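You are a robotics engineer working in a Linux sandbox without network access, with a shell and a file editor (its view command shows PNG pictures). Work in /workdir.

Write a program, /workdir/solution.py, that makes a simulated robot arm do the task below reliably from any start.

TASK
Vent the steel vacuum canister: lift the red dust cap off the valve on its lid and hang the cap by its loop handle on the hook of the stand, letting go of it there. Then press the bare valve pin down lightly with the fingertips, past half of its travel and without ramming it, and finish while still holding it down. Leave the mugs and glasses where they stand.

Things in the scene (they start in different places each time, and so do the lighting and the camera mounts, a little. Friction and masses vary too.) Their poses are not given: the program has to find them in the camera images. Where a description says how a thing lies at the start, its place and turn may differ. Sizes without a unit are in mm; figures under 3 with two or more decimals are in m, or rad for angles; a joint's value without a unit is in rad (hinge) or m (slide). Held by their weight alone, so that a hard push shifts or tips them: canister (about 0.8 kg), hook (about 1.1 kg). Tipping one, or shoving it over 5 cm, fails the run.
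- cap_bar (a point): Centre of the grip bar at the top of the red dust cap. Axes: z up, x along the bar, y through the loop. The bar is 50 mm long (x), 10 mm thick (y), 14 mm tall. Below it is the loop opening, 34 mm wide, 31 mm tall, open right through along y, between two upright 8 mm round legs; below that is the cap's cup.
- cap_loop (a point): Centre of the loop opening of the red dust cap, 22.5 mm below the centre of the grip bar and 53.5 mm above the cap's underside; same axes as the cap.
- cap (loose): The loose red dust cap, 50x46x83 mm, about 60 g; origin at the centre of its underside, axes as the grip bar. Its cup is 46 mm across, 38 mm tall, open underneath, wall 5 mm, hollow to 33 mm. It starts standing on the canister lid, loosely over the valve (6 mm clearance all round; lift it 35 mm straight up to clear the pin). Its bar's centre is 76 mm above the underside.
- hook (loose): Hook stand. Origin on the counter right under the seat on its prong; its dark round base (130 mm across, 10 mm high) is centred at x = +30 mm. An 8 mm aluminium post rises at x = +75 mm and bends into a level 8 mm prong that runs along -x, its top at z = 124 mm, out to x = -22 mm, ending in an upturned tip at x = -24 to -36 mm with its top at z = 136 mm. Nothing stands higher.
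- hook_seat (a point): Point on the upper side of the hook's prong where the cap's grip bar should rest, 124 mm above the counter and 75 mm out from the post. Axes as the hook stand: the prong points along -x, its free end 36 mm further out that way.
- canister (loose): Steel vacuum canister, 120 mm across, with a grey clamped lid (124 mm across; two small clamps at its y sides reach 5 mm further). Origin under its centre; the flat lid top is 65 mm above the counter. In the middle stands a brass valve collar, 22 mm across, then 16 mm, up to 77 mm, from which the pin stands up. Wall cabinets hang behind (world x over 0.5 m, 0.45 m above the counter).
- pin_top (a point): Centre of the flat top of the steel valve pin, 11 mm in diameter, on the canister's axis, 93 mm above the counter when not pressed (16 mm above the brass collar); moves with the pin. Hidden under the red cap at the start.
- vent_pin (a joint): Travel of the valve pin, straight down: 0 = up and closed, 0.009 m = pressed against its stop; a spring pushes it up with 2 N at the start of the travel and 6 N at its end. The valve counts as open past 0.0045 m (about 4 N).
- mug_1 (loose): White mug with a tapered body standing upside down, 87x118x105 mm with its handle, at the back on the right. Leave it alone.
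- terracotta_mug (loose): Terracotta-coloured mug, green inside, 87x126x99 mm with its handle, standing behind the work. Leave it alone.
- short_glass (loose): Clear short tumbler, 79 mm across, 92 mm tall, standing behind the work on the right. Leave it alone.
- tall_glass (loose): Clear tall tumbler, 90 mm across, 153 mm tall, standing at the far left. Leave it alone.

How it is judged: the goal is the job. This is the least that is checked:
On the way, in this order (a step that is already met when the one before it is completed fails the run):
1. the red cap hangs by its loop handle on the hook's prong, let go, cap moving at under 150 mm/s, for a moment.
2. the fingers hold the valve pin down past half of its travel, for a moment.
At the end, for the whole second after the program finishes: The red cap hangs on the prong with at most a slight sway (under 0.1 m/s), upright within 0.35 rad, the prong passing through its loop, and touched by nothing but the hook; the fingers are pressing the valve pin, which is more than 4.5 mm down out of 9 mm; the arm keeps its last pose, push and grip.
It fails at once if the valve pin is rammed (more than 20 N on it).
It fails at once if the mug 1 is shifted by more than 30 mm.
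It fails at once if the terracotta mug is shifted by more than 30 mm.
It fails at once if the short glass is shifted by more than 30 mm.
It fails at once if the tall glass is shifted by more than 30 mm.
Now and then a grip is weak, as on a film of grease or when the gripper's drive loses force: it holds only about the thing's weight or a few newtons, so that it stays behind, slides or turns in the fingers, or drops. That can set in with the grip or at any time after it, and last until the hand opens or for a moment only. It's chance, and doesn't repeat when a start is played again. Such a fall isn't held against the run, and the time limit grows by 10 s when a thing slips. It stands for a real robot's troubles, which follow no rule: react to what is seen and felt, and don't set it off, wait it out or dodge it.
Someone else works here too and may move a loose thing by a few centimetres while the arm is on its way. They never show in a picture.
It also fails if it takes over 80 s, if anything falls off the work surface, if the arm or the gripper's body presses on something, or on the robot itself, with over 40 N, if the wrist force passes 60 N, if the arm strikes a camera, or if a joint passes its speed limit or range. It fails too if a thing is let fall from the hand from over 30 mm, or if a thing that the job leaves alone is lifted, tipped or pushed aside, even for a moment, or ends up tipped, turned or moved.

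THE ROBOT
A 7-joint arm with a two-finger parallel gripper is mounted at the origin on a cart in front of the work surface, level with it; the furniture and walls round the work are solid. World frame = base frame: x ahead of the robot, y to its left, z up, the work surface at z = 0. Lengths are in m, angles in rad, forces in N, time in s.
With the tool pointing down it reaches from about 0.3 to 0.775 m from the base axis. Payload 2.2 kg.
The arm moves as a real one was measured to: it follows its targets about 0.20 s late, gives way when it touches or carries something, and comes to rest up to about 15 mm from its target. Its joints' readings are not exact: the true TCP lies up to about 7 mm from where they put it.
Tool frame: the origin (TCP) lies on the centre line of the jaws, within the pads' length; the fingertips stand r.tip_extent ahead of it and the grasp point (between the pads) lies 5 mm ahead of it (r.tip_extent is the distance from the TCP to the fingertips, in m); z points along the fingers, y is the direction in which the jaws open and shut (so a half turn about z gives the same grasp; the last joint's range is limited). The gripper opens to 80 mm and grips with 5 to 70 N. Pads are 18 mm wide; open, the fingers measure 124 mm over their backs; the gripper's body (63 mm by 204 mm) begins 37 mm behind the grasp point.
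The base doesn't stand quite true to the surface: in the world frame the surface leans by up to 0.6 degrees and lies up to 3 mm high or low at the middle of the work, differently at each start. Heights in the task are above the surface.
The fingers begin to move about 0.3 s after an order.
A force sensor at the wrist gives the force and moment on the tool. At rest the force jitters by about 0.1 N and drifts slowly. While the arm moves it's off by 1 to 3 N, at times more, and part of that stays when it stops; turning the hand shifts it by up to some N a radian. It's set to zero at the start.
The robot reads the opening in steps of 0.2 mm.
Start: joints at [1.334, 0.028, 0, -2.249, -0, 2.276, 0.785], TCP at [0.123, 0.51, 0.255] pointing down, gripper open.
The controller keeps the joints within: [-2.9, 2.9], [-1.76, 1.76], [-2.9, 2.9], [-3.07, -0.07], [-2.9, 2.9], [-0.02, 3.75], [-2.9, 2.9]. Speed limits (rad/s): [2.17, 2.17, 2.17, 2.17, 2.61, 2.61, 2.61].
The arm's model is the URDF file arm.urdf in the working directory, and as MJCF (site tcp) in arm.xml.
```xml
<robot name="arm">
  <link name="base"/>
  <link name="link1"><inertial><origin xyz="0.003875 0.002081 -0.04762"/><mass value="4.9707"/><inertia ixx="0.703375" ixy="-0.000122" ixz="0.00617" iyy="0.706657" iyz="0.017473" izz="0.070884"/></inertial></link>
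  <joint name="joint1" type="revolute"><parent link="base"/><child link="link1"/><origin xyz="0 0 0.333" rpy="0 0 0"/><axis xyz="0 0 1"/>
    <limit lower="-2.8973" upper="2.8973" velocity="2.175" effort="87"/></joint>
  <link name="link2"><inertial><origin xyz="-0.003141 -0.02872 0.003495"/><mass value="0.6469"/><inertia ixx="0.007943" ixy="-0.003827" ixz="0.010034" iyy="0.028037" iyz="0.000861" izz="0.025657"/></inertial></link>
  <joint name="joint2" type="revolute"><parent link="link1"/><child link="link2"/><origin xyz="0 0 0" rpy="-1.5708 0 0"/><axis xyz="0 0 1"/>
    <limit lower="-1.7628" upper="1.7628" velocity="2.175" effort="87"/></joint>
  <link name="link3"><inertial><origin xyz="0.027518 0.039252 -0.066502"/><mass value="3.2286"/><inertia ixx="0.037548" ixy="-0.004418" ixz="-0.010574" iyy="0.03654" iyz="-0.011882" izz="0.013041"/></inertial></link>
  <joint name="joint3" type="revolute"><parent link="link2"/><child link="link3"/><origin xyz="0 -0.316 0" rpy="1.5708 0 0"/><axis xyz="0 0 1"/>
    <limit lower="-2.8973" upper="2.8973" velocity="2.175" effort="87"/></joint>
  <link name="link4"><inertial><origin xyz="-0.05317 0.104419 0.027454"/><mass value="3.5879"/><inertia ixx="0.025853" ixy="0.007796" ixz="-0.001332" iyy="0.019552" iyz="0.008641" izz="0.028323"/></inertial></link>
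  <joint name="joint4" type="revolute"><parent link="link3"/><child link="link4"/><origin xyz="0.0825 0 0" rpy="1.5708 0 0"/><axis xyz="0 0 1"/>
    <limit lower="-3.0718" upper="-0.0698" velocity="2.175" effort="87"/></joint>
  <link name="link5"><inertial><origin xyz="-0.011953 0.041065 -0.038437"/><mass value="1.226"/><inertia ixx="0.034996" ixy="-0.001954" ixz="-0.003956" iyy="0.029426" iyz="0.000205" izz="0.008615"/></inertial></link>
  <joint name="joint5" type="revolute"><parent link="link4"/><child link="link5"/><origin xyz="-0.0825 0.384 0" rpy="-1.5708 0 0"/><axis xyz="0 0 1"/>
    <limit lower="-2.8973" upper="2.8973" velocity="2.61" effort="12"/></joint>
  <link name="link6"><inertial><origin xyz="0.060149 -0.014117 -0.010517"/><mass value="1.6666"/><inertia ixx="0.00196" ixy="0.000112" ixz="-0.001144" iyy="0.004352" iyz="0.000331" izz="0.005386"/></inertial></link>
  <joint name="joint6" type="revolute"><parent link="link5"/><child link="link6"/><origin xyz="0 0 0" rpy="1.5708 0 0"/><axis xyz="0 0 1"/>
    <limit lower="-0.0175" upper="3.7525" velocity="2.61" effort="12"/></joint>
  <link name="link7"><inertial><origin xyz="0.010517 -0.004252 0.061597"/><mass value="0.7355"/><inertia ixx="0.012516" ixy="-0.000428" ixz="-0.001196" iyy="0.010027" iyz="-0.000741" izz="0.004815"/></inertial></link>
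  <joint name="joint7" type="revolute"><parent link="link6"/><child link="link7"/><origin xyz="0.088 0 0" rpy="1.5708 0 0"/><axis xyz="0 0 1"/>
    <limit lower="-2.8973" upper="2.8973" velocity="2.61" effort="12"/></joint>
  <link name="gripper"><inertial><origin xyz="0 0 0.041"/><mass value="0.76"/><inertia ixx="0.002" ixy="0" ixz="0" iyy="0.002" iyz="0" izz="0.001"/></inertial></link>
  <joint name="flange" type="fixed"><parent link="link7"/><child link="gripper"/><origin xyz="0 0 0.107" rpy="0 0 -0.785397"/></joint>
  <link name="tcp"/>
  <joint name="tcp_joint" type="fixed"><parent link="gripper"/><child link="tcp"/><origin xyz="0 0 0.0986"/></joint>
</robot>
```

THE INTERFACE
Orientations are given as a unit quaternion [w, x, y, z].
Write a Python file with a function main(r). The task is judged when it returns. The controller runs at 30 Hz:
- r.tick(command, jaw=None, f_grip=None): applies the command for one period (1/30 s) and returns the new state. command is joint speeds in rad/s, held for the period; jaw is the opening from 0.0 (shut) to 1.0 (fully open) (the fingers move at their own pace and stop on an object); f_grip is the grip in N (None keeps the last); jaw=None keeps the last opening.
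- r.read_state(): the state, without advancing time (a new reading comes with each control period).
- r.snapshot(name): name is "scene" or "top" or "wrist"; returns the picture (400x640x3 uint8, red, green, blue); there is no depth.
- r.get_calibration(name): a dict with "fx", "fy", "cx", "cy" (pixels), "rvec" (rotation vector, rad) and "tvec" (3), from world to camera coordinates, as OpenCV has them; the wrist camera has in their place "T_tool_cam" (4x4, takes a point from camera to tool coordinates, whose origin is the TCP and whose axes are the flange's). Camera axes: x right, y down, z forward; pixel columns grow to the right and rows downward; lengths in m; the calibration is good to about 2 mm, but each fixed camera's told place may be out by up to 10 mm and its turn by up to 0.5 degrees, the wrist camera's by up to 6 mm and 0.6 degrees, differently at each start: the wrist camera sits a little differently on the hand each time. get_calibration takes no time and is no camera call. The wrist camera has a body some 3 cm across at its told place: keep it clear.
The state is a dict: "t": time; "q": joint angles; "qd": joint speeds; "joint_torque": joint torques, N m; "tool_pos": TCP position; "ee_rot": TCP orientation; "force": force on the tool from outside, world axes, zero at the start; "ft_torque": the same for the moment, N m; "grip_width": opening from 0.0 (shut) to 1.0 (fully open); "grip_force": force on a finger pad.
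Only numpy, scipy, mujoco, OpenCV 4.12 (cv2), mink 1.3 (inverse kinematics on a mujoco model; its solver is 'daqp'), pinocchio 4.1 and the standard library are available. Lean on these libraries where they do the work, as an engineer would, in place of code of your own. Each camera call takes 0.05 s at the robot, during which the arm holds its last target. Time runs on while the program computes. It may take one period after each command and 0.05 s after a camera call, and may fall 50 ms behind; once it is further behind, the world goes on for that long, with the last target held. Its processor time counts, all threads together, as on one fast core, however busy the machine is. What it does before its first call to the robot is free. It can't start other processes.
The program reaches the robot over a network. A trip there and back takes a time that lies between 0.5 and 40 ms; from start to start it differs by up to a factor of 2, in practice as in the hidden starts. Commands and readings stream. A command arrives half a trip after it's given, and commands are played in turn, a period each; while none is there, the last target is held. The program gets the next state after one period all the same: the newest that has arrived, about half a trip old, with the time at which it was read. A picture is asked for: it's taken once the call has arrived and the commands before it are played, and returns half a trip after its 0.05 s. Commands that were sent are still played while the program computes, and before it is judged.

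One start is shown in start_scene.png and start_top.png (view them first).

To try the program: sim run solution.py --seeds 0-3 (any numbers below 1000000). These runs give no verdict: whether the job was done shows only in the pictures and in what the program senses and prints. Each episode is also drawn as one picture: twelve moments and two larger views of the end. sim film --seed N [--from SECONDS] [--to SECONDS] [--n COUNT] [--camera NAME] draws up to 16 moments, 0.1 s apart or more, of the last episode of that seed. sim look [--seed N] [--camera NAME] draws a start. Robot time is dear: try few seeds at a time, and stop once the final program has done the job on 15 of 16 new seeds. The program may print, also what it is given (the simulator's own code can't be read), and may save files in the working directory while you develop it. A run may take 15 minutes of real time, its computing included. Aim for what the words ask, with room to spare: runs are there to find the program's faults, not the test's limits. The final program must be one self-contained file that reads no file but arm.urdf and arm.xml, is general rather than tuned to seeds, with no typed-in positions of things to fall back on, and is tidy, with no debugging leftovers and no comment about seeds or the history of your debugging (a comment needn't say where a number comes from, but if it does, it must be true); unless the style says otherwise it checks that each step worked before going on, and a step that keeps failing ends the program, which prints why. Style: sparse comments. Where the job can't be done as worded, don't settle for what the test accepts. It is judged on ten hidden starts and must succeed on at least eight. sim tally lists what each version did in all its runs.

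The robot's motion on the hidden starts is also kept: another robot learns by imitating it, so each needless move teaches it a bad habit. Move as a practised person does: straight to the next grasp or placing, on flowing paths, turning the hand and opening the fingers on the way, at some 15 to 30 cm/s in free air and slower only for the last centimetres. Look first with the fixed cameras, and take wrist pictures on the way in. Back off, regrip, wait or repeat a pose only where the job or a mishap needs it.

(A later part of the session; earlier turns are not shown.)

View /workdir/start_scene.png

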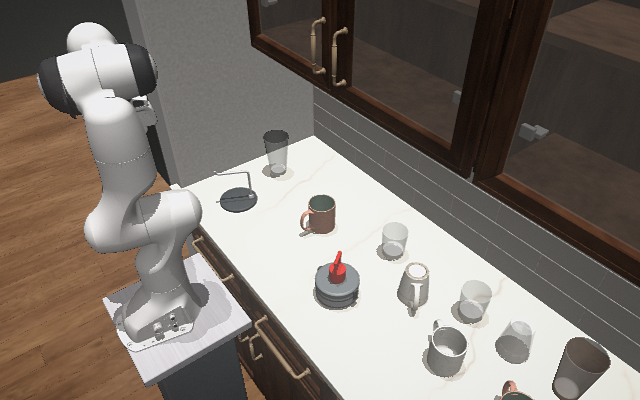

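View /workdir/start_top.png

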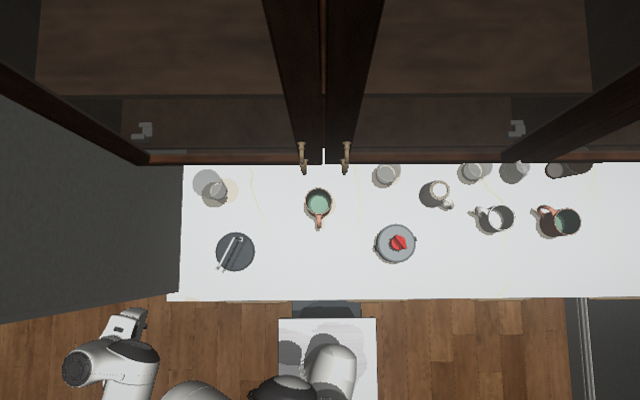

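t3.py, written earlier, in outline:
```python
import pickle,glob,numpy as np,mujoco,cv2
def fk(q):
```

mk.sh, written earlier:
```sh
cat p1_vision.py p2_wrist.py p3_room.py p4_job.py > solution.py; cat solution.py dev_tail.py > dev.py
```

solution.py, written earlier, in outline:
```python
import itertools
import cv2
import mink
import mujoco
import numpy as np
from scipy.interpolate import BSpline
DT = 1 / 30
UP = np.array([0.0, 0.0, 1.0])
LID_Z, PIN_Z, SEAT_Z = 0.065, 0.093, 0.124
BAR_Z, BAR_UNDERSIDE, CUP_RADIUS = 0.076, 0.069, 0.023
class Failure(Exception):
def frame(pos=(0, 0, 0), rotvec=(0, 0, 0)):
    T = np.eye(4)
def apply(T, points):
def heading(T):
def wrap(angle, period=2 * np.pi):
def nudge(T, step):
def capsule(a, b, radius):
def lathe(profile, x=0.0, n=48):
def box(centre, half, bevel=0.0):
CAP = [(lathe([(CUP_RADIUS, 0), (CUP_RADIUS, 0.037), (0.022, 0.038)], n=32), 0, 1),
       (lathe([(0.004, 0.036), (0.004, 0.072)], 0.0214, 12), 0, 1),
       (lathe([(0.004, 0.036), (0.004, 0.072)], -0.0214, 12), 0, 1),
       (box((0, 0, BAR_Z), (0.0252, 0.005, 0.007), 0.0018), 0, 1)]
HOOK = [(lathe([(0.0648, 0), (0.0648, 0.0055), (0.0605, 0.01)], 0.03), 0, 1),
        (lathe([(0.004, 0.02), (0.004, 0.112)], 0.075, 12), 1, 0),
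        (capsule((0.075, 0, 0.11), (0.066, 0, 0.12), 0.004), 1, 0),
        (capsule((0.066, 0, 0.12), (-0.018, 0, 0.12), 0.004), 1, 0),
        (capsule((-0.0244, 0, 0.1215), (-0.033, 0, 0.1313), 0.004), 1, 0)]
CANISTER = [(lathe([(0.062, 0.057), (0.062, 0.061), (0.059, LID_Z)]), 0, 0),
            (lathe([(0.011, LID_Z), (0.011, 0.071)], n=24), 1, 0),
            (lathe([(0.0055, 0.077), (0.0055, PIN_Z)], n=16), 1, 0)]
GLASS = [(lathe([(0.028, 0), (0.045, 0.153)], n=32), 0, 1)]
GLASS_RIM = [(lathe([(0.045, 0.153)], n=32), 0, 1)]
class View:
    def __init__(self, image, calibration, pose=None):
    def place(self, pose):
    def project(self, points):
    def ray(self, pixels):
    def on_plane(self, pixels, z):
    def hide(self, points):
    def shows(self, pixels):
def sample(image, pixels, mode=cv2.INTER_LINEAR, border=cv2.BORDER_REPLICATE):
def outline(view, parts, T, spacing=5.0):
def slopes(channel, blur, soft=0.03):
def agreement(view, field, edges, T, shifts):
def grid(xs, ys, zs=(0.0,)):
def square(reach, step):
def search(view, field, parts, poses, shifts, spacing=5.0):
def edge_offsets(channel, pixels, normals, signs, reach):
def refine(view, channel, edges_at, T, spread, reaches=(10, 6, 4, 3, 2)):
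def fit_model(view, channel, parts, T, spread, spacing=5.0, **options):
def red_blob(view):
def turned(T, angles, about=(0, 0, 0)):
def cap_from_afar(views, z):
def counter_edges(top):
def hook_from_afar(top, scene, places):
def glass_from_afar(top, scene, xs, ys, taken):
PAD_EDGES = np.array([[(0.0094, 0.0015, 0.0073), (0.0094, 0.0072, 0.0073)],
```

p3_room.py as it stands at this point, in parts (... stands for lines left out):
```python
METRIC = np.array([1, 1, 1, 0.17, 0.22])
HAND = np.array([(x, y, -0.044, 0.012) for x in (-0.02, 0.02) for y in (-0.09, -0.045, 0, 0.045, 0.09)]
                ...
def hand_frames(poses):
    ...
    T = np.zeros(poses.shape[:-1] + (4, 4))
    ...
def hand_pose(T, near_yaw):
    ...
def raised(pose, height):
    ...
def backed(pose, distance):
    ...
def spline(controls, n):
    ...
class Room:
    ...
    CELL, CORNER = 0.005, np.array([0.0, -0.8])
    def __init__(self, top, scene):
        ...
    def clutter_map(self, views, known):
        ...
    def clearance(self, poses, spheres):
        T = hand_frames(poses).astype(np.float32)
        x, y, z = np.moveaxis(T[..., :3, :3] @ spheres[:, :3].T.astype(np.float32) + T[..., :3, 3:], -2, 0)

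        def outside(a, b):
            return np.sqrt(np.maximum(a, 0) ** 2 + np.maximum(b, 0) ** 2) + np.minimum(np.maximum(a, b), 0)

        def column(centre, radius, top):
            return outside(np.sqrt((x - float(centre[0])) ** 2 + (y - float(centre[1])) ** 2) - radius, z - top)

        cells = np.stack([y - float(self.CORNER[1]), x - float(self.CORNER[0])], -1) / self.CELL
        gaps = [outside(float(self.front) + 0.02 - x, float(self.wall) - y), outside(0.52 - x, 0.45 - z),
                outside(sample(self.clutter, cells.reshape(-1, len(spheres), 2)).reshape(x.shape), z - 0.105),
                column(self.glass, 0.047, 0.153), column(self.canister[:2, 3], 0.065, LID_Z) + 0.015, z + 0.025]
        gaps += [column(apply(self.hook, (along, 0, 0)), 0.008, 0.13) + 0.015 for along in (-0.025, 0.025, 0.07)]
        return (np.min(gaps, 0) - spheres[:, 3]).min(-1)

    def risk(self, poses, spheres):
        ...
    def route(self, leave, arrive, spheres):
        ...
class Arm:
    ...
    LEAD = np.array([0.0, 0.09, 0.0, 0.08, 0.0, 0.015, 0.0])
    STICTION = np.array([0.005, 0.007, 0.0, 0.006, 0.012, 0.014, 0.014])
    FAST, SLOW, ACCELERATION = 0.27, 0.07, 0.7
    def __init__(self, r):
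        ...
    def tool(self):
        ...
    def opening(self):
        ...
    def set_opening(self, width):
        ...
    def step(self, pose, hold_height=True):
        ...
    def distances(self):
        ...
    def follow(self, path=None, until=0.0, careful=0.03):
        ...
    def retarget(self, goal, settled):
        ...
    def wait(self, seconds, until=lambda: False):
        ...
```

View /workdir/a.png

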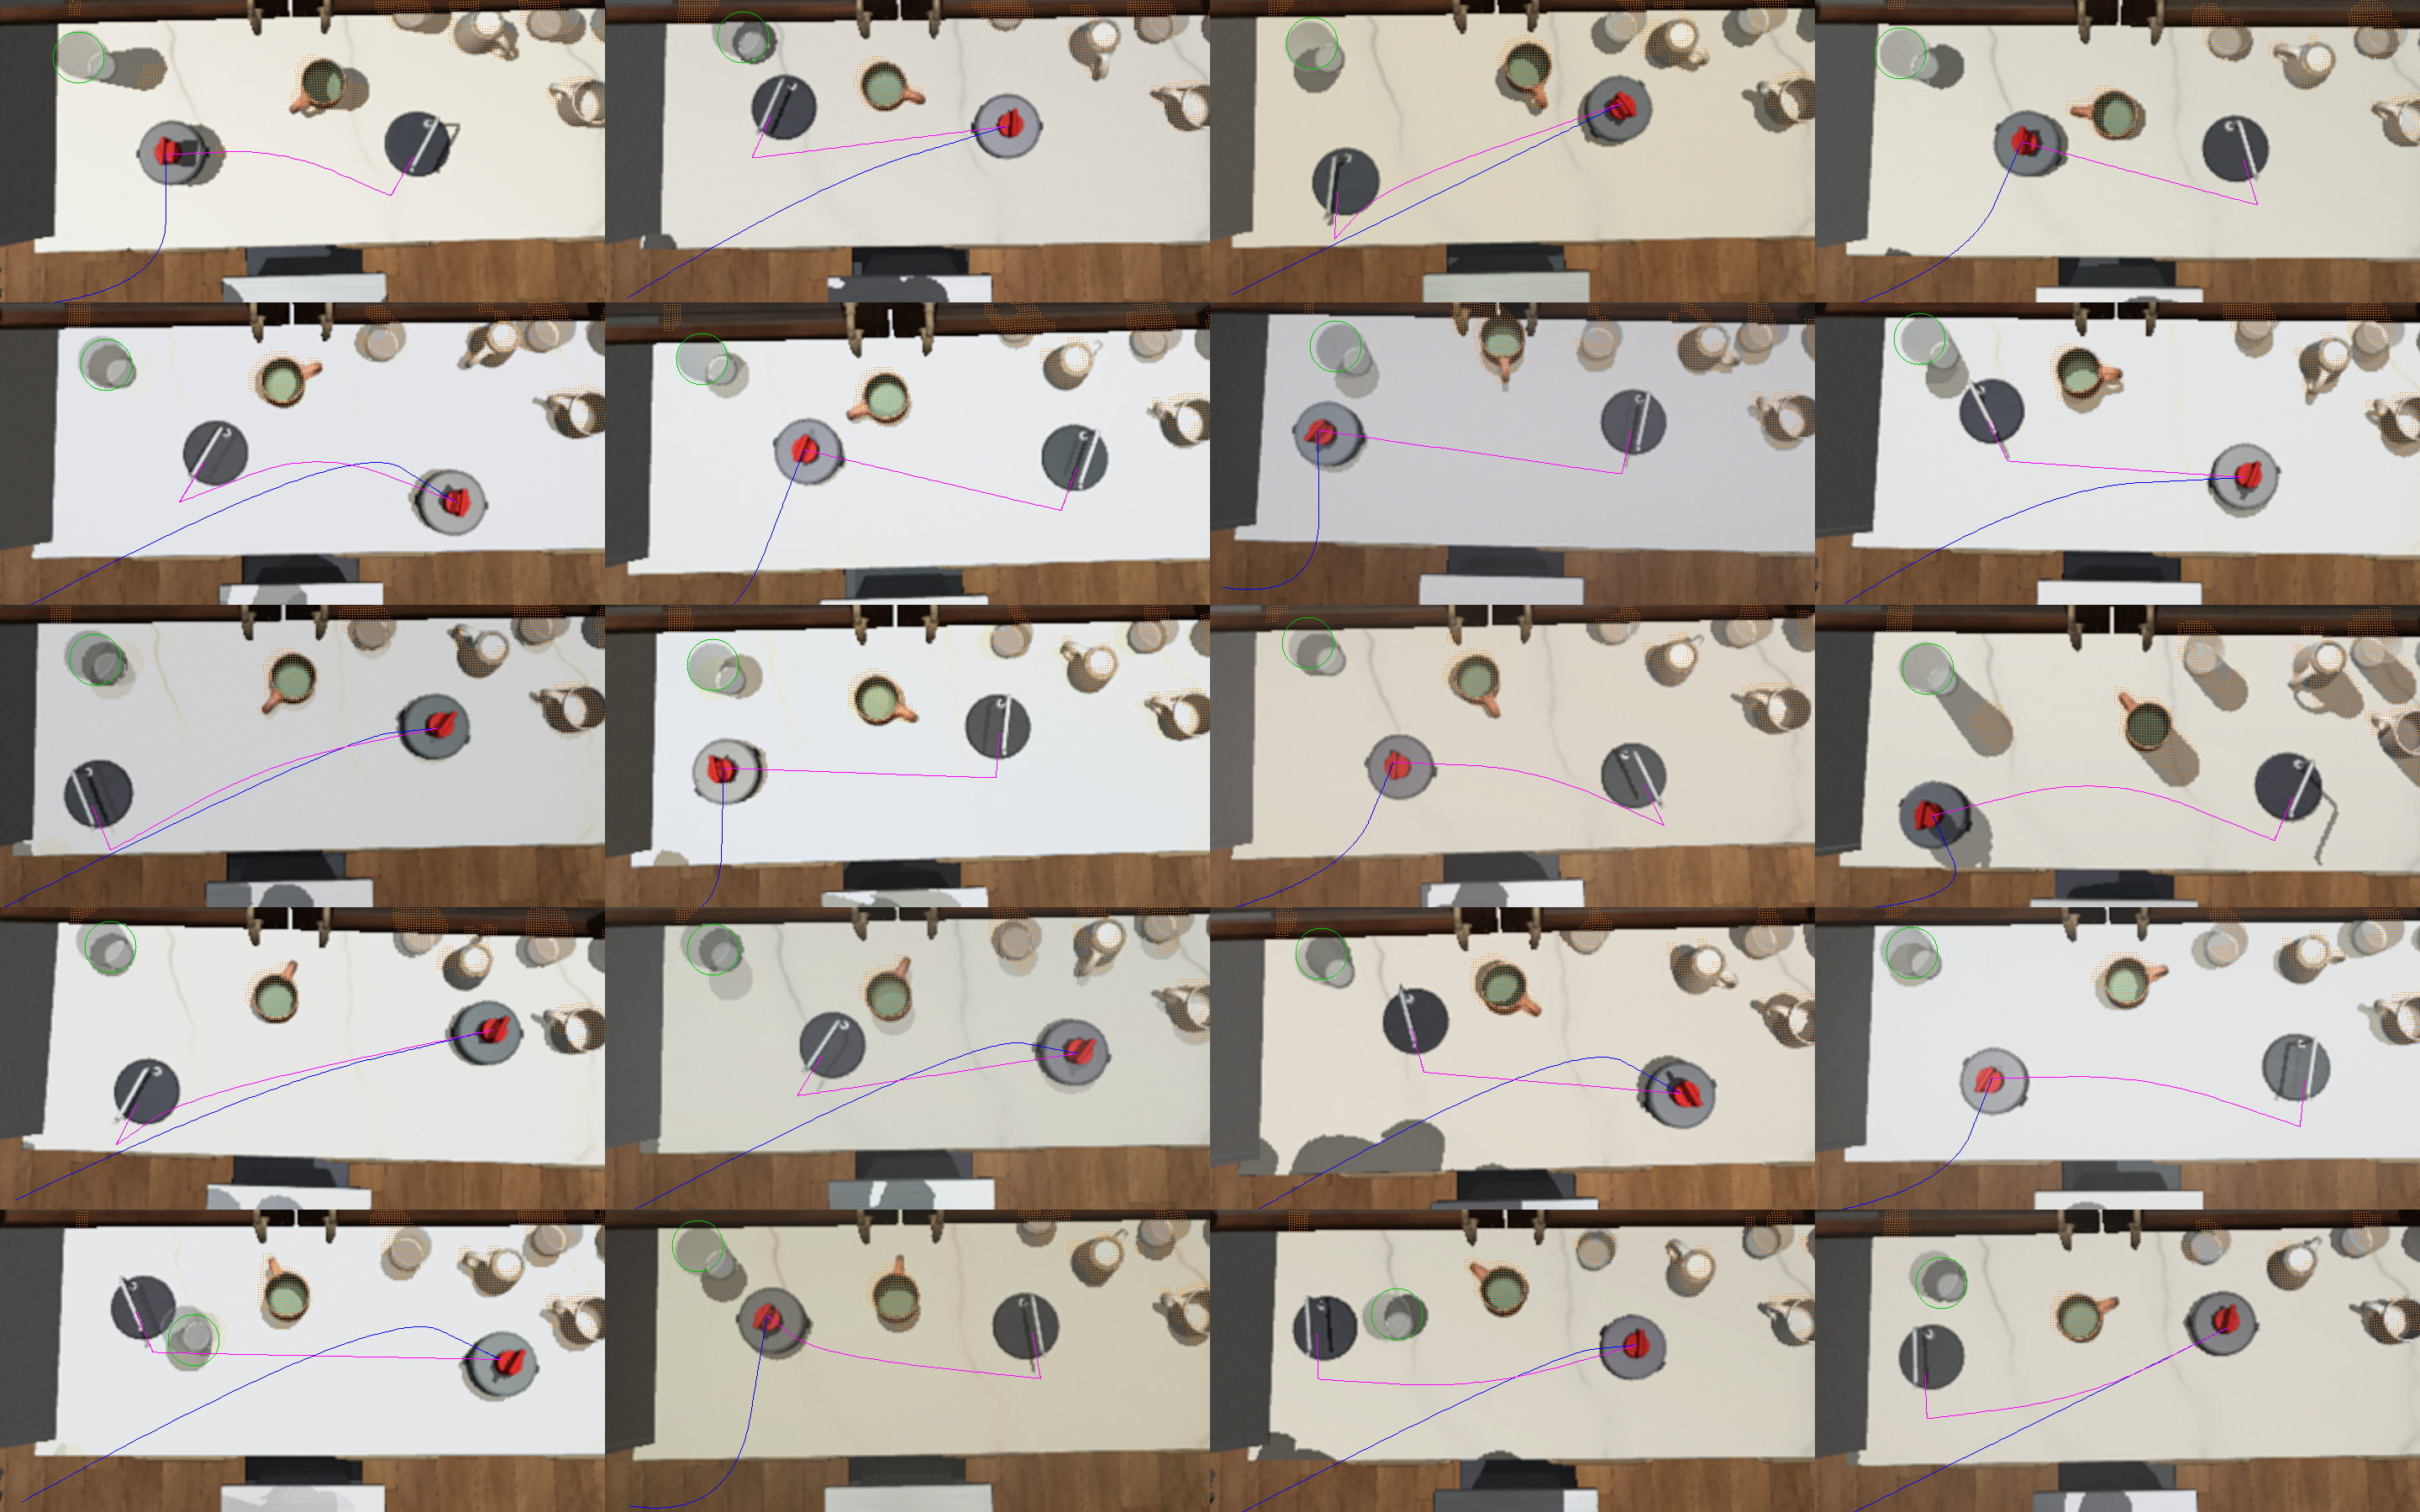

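```bash
cd /workdir; sed -i 's/outside(0.52 - x, 0.45 - z),/outside(0.5 - x, 0.45 - z) + 0.04,/' p3_room.py; sh mk.sh; cat > an.py <<'E'
import sys,pickle,glob,os
from solution import *
import solution as S
from t3 import plot,fk
def show(f,pics=True):
    L=pickle.load(open(f,'rb'));ims={}
    for k,n,pose,T0,T,fit in L['fits']:
        nm,im,st=L['pics'][k]
        v=View(im,L['cal'][nm],pose)
        print(k,nm,'%.2f'%st['t'],n,(T[:3,3]*1e3).round(1),np.degrees(cv2.Rodrigues(T[:3,:3])[0][:,0]).round(1),'fit %.2f'%fit,'tcp',(st['tool_pos']*1e3).round(),'w %.1f'%(st['grip_width']*80))
        ims.setdefault(k,{})[n]=v.project(apply(T,outline(v,getattr(S,n),T,4)[0]))
    out=[]
    for k,(nm,im,st) in enumerate(L['pics']):
        if k<3:continue
        im=im.copy()
        for px in ims.get(k,{}).values():
            for p in px:cv2.circle(im,tuple(int(round(a)) for a in p),1,(0,255,0),-1)
        cv2.putText(im,'%d t=%.1f'%(k,st['t']),(5,20),0,.6,(0,0,255),2);out.append(im[...,::-1])
    out+=[out[0]*0]*(-len(out)%4)
    t=np.array([s['t'] for _,s,*_ in L['log']]);ref=np.array([l[0] for l in L['log']]);p=np.array([l[1]['tool_pos'] for l in L['log']])
    g=plot([('speed',t,[np.linalg.norm(np.gradient(p,t,axis=0),axis=1),[l[1]['grip_width']*.2 for l in L['log']]]),('z',t,[p[:,2],ref[:,2]]),('err',t,[(p[:,k]-np.interp(t-.2,t,ref[:,k])).clip(-.008,.008) for k in range(3)]),('F',t,np.array([l[1]['force'] for l in L['log']]).T)],2560,170)
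    return np.vstack([np.hstack(out[i:i+4]) for i in range(0,len(out),4)]+[g])
if __name__=='__main__':
    for tag,o in zip(sys.argv[1:],'abc'):
        f=sorted(glob.glob('d/r*.pkl'),key=os.path.getmtime)[int(tag)] if '.' not in tag else 'd/r%s.pkl'%tag
        print(f);cv2.imwrite(o+'.png',show(f))
E
sim run dev.py --seeds 0,18; python an.py -2 -1
```

View /workdir/a.png

View /workdir/b.png

```text
seed 0: ran (17.45 s, 0.36 s of it while the program computed)
  peaks (forces smoothed over 0.04 s; joint_speed as a share of its limit): {'wrist_N': 6.66, 'joint_speed': 0.33}
  printed:
    tag 0.521_0.011
seed 18: ran (20.68 s, 0.28 s of it while the program computed)
  peaks (forces smoothed over 0.04 s; joint_speed as a share of its limit): {'wrist_N': 7.58, 'joint_speed': 0.36}; upsets: ['hook was moved 35 mm at 8.9 s']
  printed:
    tag 0.508_0.020
seed 0 drawn, picture: /workdir/pics/film_24_0.png
seed 18 drawn, picture: /workdir/pics/film_24_18.png
2 run
d/r0.521_0.011.pkl
3 wrist 2.38 CAP [423.1 184.6  57.7] [ -0.    0.  -11.1] fit 0.18 tcp [362. 214. 243.] w 77.9
3 wrist 2.38 CAP [426.6 170.5  66.9] [ 0.  -0.1 -4.7] fit 0.98 tcp [362. 214. 243.] w 77.9
4 wrist 2.90 CAP [425.6 171.   68.6] [-0.  -0.1 -4. ] fit 0.90 tcp [419. 171. 197.] w 77.9
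5 wrist 6.38 CAP [-1.  -0.1 81.7] [-1.272e+02 -1.269e+02  1.000e-01] fit 0.69 tcp [ 327. -186.  240.] w 49.3
5 wrist 6.38 CAP [-1.  -0.1 81.4] [-1.273e+02 -1.270e+02 -1.000e-01] fit 0.76 tcp [ 327. -186.  240.] w 49.3
5 wrist 6.38 HOOK [ 391.2 -235.4    4.7] [ 0.3 -0.1 15.4] fit 0.86 tcp [ 327. -186.  240.] w 49.3
6 wrist 7.01 CAP [-1.  -0.2 81.1] [-127.4 -127.1   -0.4] fit 0.79 tcp [ 306. -249.  182.] w 49.3
6 wrist 7.01 HOOK [ 390.1 -238.3    4.2] [ 0.4 -0.1 14.9] fit 0.93 tcp [ 306. -249.  182.] w 49.3
7 wrist 8.12 CAP [-0.4 -0.2 81. ] [-127.  -127.3   -0. ] fit 0.77 tcp [ 380. -241.  161.] w 49.3
7 wrist 8.12 HOOK [ 393.4 -235.1    4.4] [ 0.3 -0.2 14.2] fit 0.95 tcp [ 380. -241.  161.] w 49.3
9 wrist 11.00 CANISTER [425.  176.1   6.2] [ 0. -0.  0.] fit 0.86 tcp [419. 114. 209.] w 0.4
10 wrist 11.48 CANISTER [425.6 175.6   6.5] [0.1 0.1 0. ] fit 0.68 tcp [416. 171. 162.] w 0.4
d/r0.508_0.020.pkl
3 wrist 3.64 CAP [ 424.8 -230.4   57.9] [0.  0.  3.9] fit 0.18 tcp [ 419. -153.  245.] w 44.9
3 wrist 3.64 CAP [ 419.4 -239.2   60. ] [-0.1 -0.1 -5.8] fit 0.69 tcp [ 419. -153.  245.] w 44.9
4 wrist 4.16 CAP [ 419.7 -234.    65.5] [-0.1 -0.  -7. ] fit 0.94 tcp [ 411. -232.  198.] w 44.9
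5 wrist 8.45 CAP [-14.    0.   83.3] [179.1  -0.7  17.7] fit 1.00 tcp [361. 307. 245.] w 9.8
5 wrist 8.45 HOOK [447.7 379.3   5.8] [ 0.  -0.   5.4] fit 0.69 tcp [361. 307. 245.] w 9.8
6 wrist 9.10 CAP [-13.9  -0.   82.8] [179.1  -0.7  17.9] fit 1.00 tcp [363. 361. 182.] w 9.8
6 wrist 9.10 HOOK [449.1 381.9   7. ] [ 0.  -0.   4.7] fit 0.15 tcp [363. 361. 182.] w 9.8
6 wrist 9.10 HOOK [478.  393.7   7.9] [ 0.3 -0.3  5. ] fit 0.89 tcp [363. 361. 182.] w 9.8
7 wrist 10.42 CAP [-13.2   0.1  82.3] [179.   -0.7  18. ] fit 0.83 tcp [464. 389. 165.] w 9.8
7 wrist 10.42 HOOK [478.2 392.7   7.6] [ 0.2 -0.6  4.6] fit 0.92 tcp [464. 389. 165.] w 9.8
9 wrist 14.16 CANISTER [ 424.8 -236.3    4.1] [-0.  -0.1 -0. ] fit 0.58 tcp [ 409. -169.  208.] w 0.4
10 wrist 14.68 CANISTER [ 423.8 -234.1    3.9] [-0.1 -0.2 -0. ] fit 0.68 tcp [ 417. -232.  162.] w 0.4
```

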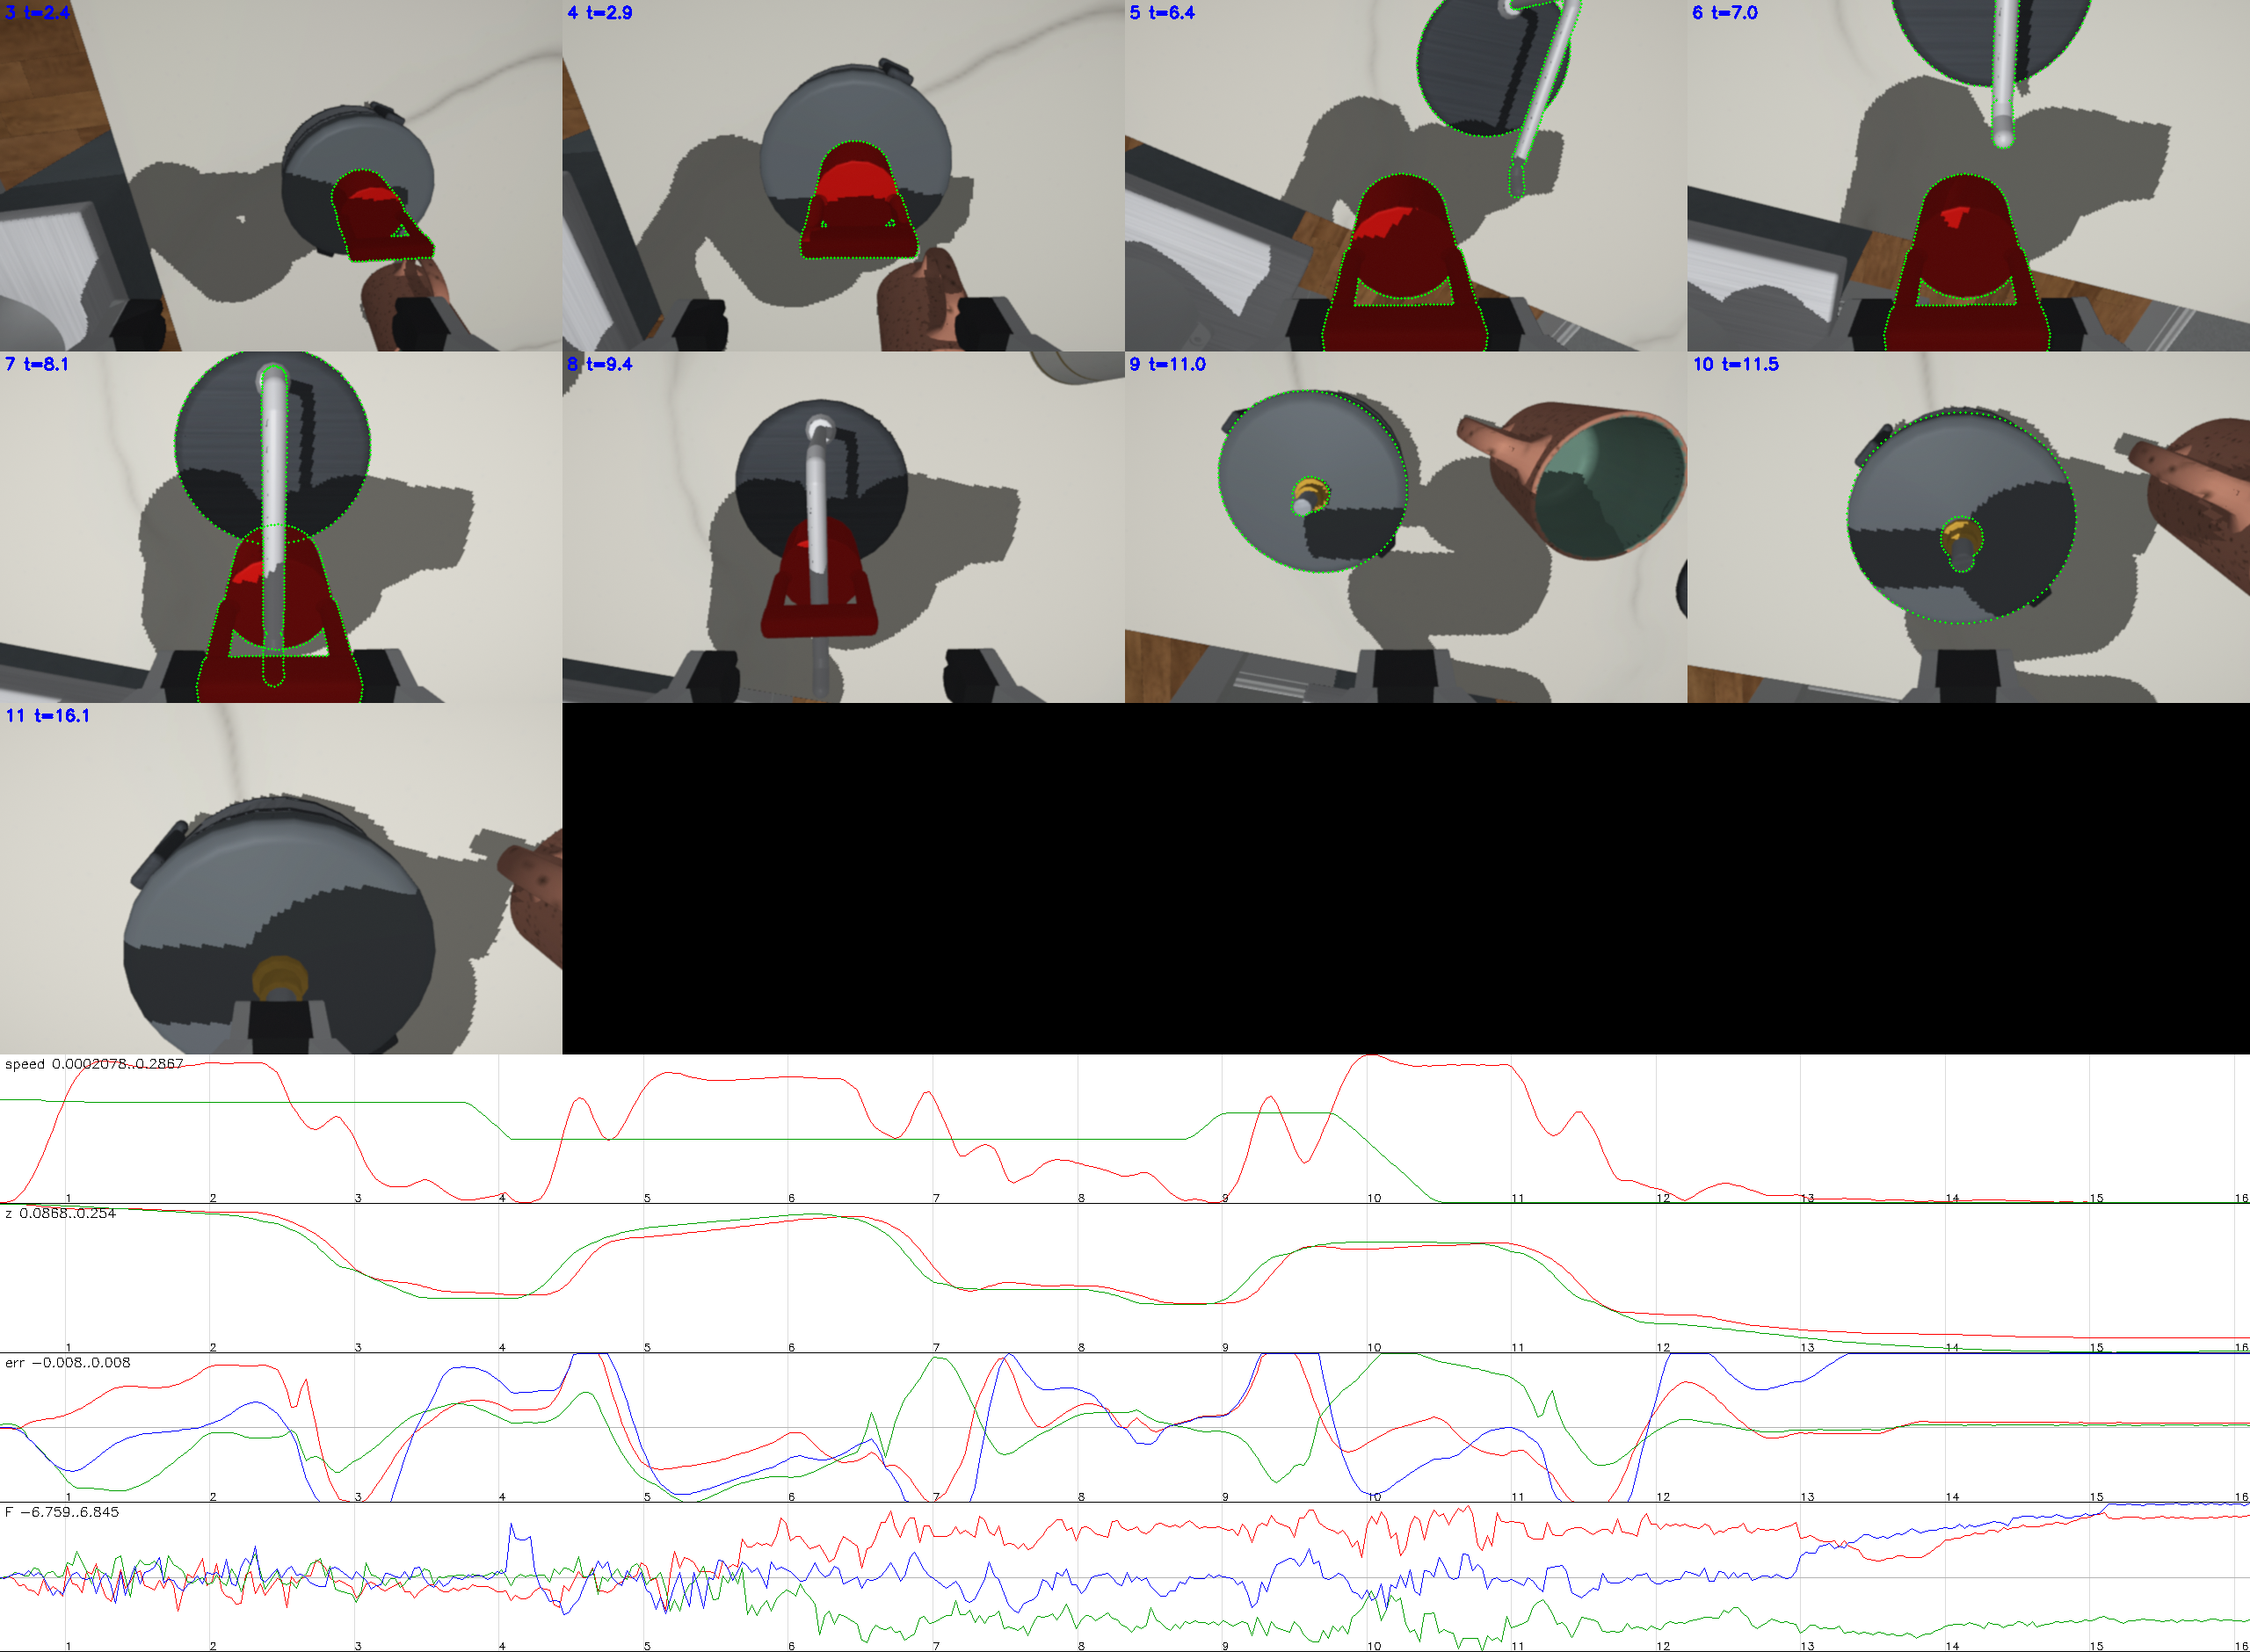

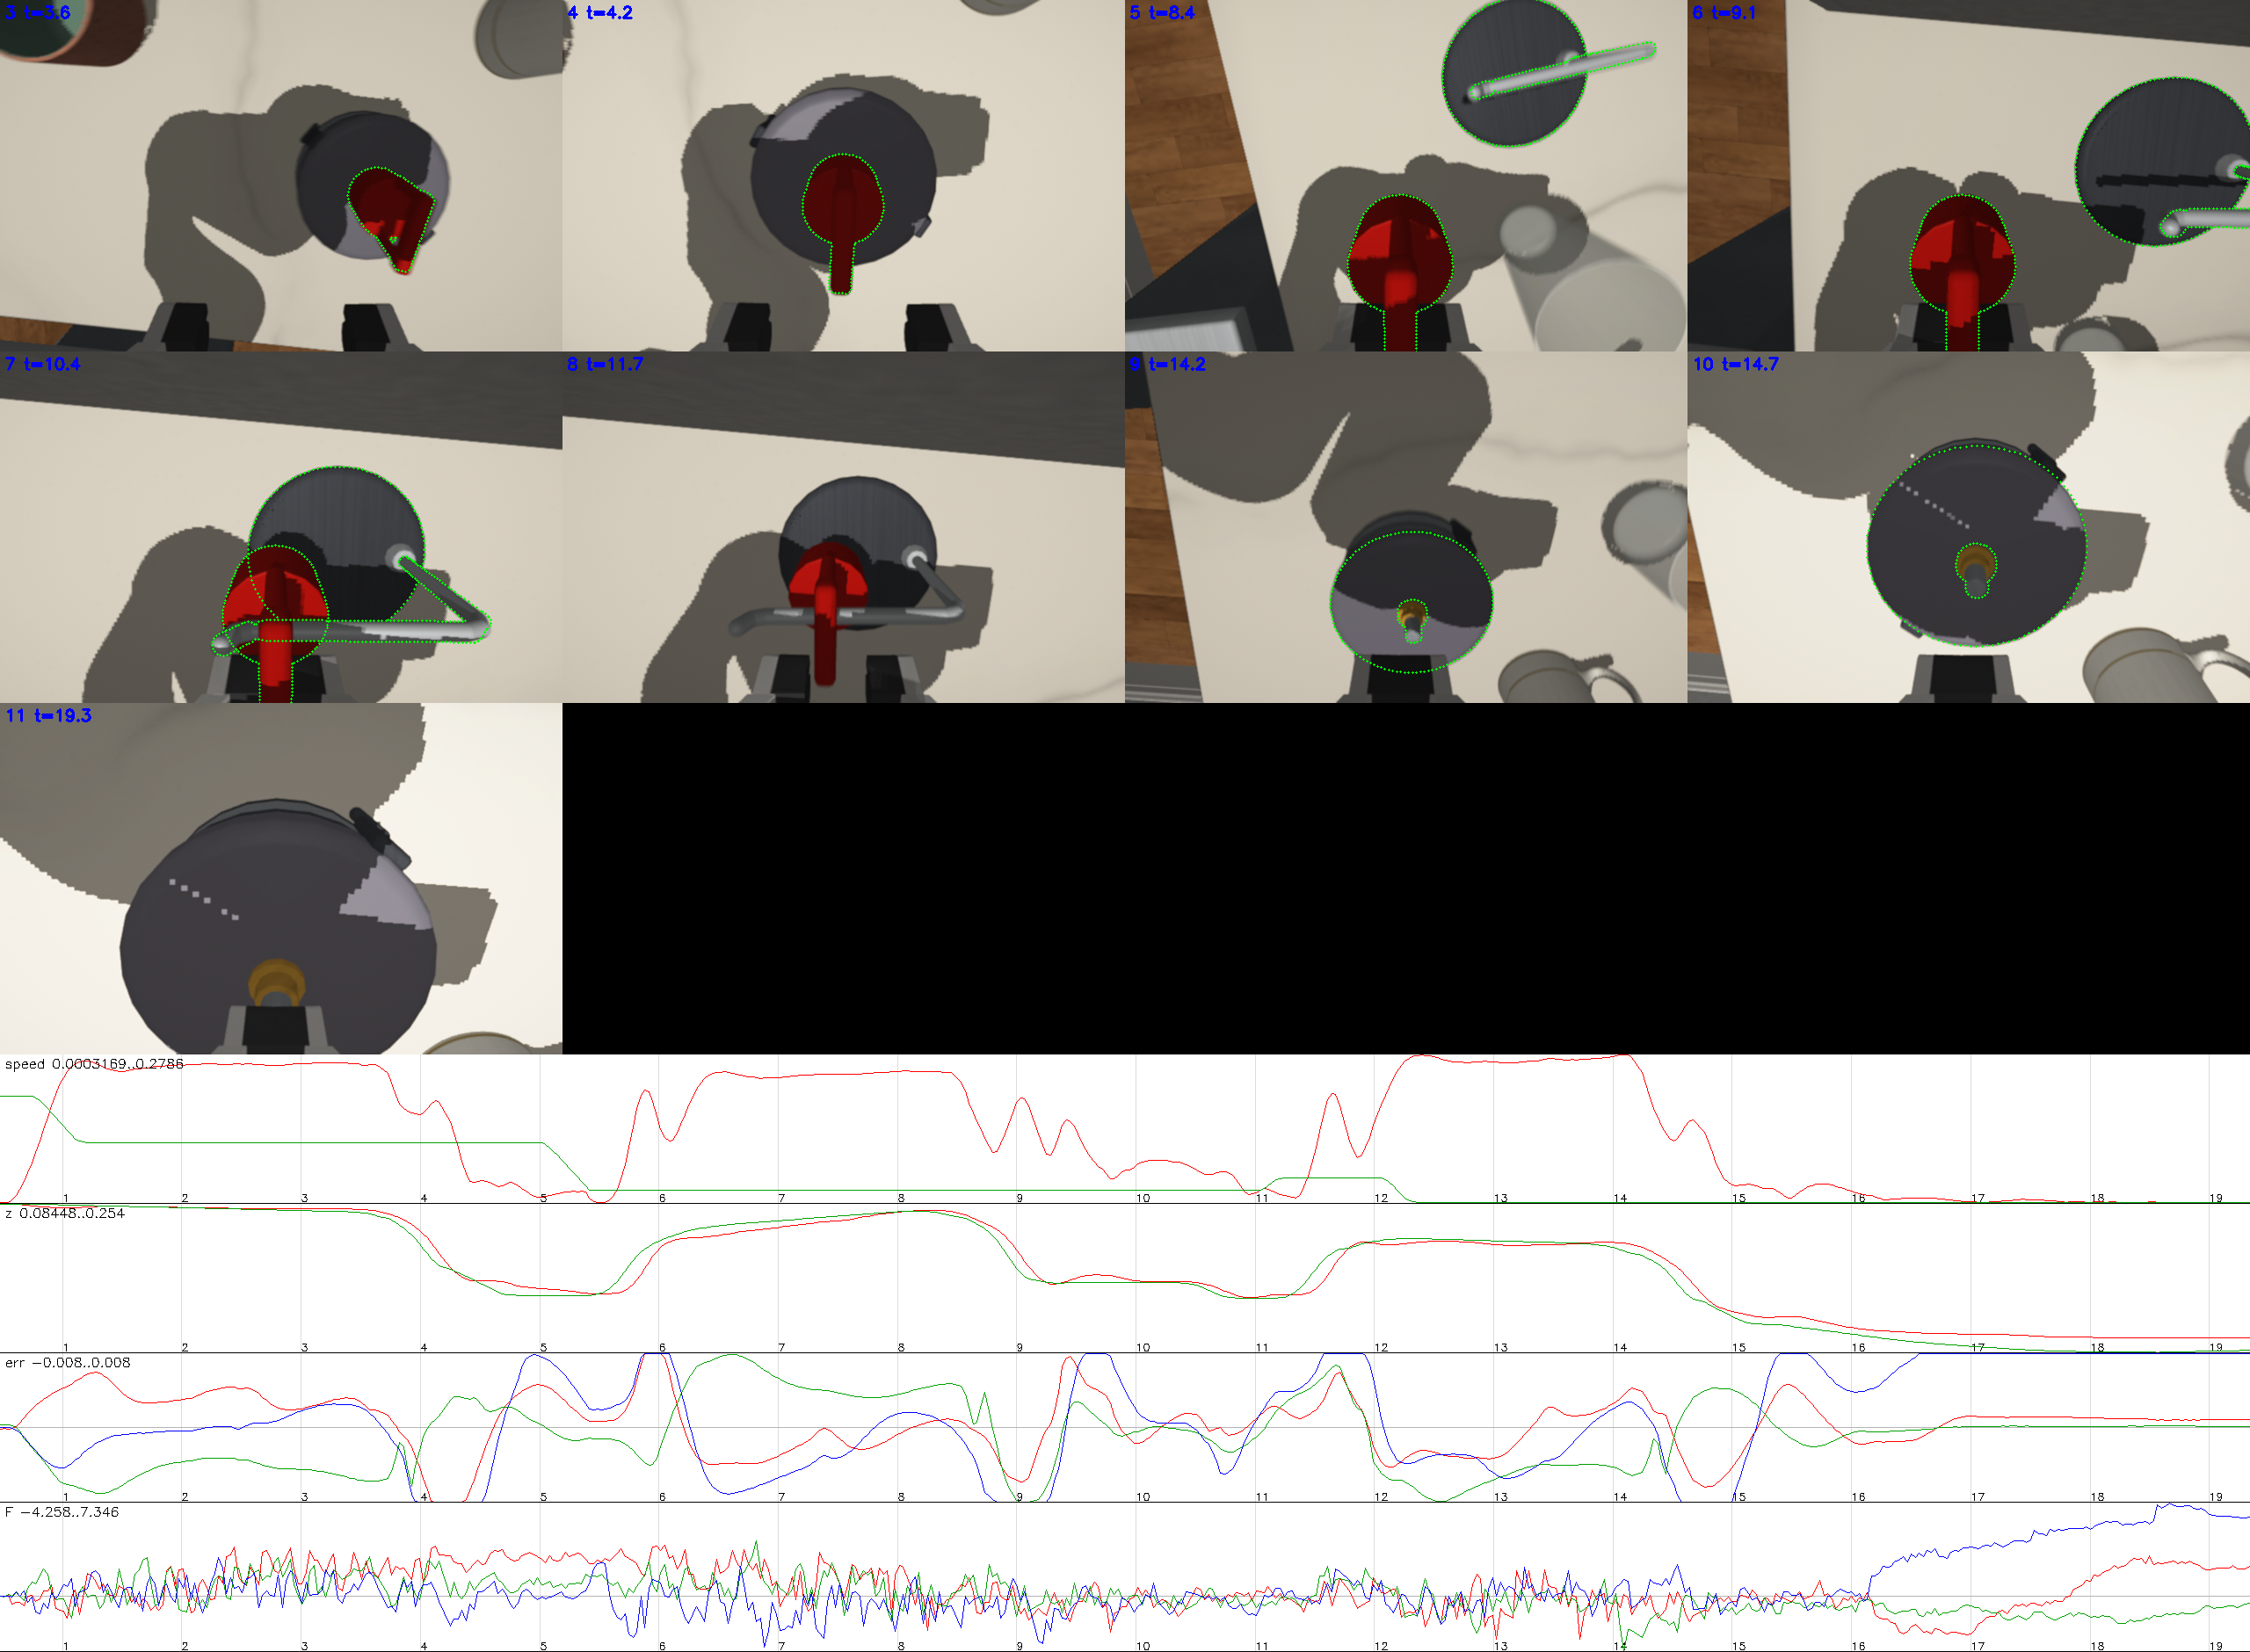

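```bash
cd /workdir; cat > ident.py <<'E'
import pickle,glob,numpy as np,mujoco
from t3 import Es
from scipy.optimize import least_squares
from multiprocessing import Pool
H=1/240
def build(x):
    xml=open('arm.xml').read().replace('</mujoco>','<option timestep="%f" gravity="0 0 0" integrator="implicitfast"/><actuator>'%H+''.join('<position joint="joint%d" kp="%f" kv="%f"/>'%(k+1,x[k],x[k]*x[7+k]) for k in range(7))+'</actuator></mujoco>')
    m=mujoco.MjModel.from_xml_string(xml);m.dof_frictionloss[:]=x[14:21]*x[:7];m.dof_solimp[:,:2]=.99;return m
logs=[]
for D in Es:logs.append((np.array([s['t'] for _,s in D['log']]),np.array([a for a,_ in D['log']]),np.array([s['q'] for _,s in D['log']])))
for f in sorted(glob.glob('d/r*.pkl'))[:2]:
    L=pickle.load(open(f,'rb'));l=L['log'][:-125];logs.append((np.array([a[1]['t'] for a in l]),L['pics'][0][2]['q']+np.cumsum([a[3] for a in l],0)/30,np.array([a[1]['q'] for a in l])))
def res(lx):
    from mujoco import rollout
    from scipy.signal import lfilter
    x=np.exp(lx);m=build(x);d=mujoco.MjData(m);out=[]
    for t,qc,q in logs:
        tt=np.sort(np.r_[t,t[1:]-1/30+1e-5]);qq=np.repeat(qc,2,0)[:-1];T=np.arange(t[0],t[-1],H)
        u=np.array([np.interp(T-x[21],tt,qq[:,k]) for k in range(7)]).T;a=1-np.exp(-H/x[22]);u=lfilter([a],[1,a-1],u-u[0],axis=0)+u[0]
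        s,_=rollout.rollout(m,d,np.r_[0,q[0],np.zeros(7)],u[None]);s=s[0][:,1:8]
        out.append(np.array([np.interp(t,T+H,s[:,k]) for k in range(7)]).T-q)
    return np.r_[np.vstack(out).ravel()*1e3,3*(lx-l0)]
l0=np.log(np.r_[100,100,100,80,40,40,10,.1,.18,.1,.17,.1,.1,.09,.007,.009,.009,.008,.015,.018,.018,.05,.04])
if __name__=='__main__':
    P=Pool(4)
    def jac(l):r=P.map(res,[l]+list(l+.02*np.eye(23)));return (np.array(r[1:])-r[0]).T/.02
    s=least_squares(res,l0,jac,max_nfev=25);x=np.exp(s.x);np.set_printoptions(suppress=True);print(x[:21].reshape(3,7).round(4),x[21:],s.fun[:-23].reshape(-1,7).std(0));np.save('arm_fit.npy',x)
E
time python ident.py; python - <<'E'
import pickle,glob,numpy as np
for f in sorted(glob.glob('/workdir/d/r*.pkl')):
    L=pickle.load(open(f,'rb'));print(L['fits'][-1][4][2,3]+.093+.0136)
    for p,s,*_ in L['log'][-112::4]:print('%.1f %.1f %.1f'%(p[2]*1e3,s['tool_pos'][2]*1e3,s['force'][2]),end=' | ')
    print()
E
```

```text
[[1814.9962  245.4849   54.5845  240.3188   46.2157  158.1378   28.6156]
 [   0.0747    0.1806    0.0583    0.1528    0.0721    0.0788    0.0757]
 [   0.0072    0.0034    0.025     0.0104    0.0199    0.0182    0.0189]] [0.10689608 0.00700111] [4.03148662 7.93007403 3.33976241 5.40895865 2.45640901 7.24034612
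 5.68314391]
0.11045192293810183
111.8 123.2 -1.1 | 109.4 119.1 -0.8 | 107.0 115.0 0.6 | 104.6 112.0 0.0 | 102.2 109.9 1.6 | 99.8 108.7 2.3 | 97.7 107.7 3.1 | 95.9 106.6 3.4 | 94.4 105.9 3.7 | 93.0 105.6 3.5 | 91.6 105.4 3.8 | 90.4 105.1 3.9 | 89.3 104.9 4.0 | 88.2 104.2 4.3 | 87.3 103.3 4.5 | 86.5 102.5 4.8 | 85.9 102.0 5.2 | 85.5 101.7 5.3 | 85.1 101.5 5.5 | 84.8 101.2 5.8 | 84.7 101.0 5.7 | 84.6 100.9 5.8 | 84.5 100.6 7.1 | 84.7 100.6 7.1 | 85.2 100.6 7.1 | 85.8 100.7 6.7 | 86.2 100.7 6.3 | 86.4 100.7 6.2 | 
0.11308369845845233
114.4 125.4 -0.4 | 112.0 121.0 0.5 | 109.6 117.4 -0.3 | 107.2 115.1 -0.0 | 104.8 113.2 -0.1 | 102.4 111.4 2.2 | 100.1 110.4 3.1 | 98.2 109.3 3.2 | 96.5 108.2 3.9 | 95.1 107.6 3.6 | 93.8 107.6 4.1 | 92.6 107.5 4.2 | 91.5 107.0 4.5 | 90.6 106.6 4.5 | 89.8 105.8 4.8 | 89.0 105.1 5.0 | 88.4 104.5 5.6 | 87.9 104.0 5.6 | 87.6 103.8 5.6 | 87.2 103.6 5.6 | 86.9 103.3 5.8 | 86.8 103.3 6.7 | 87.0 103.3 6.7 | 87.2 103.3 6.7 | 87.5 103.3 6.8 | 87.7 103.3 6.7 | 88.0 103.2 6.7 | 88.3 103.3 6.7 | 

real	0m13.378s
user	0m48.319s
sys	0m0.353s
```

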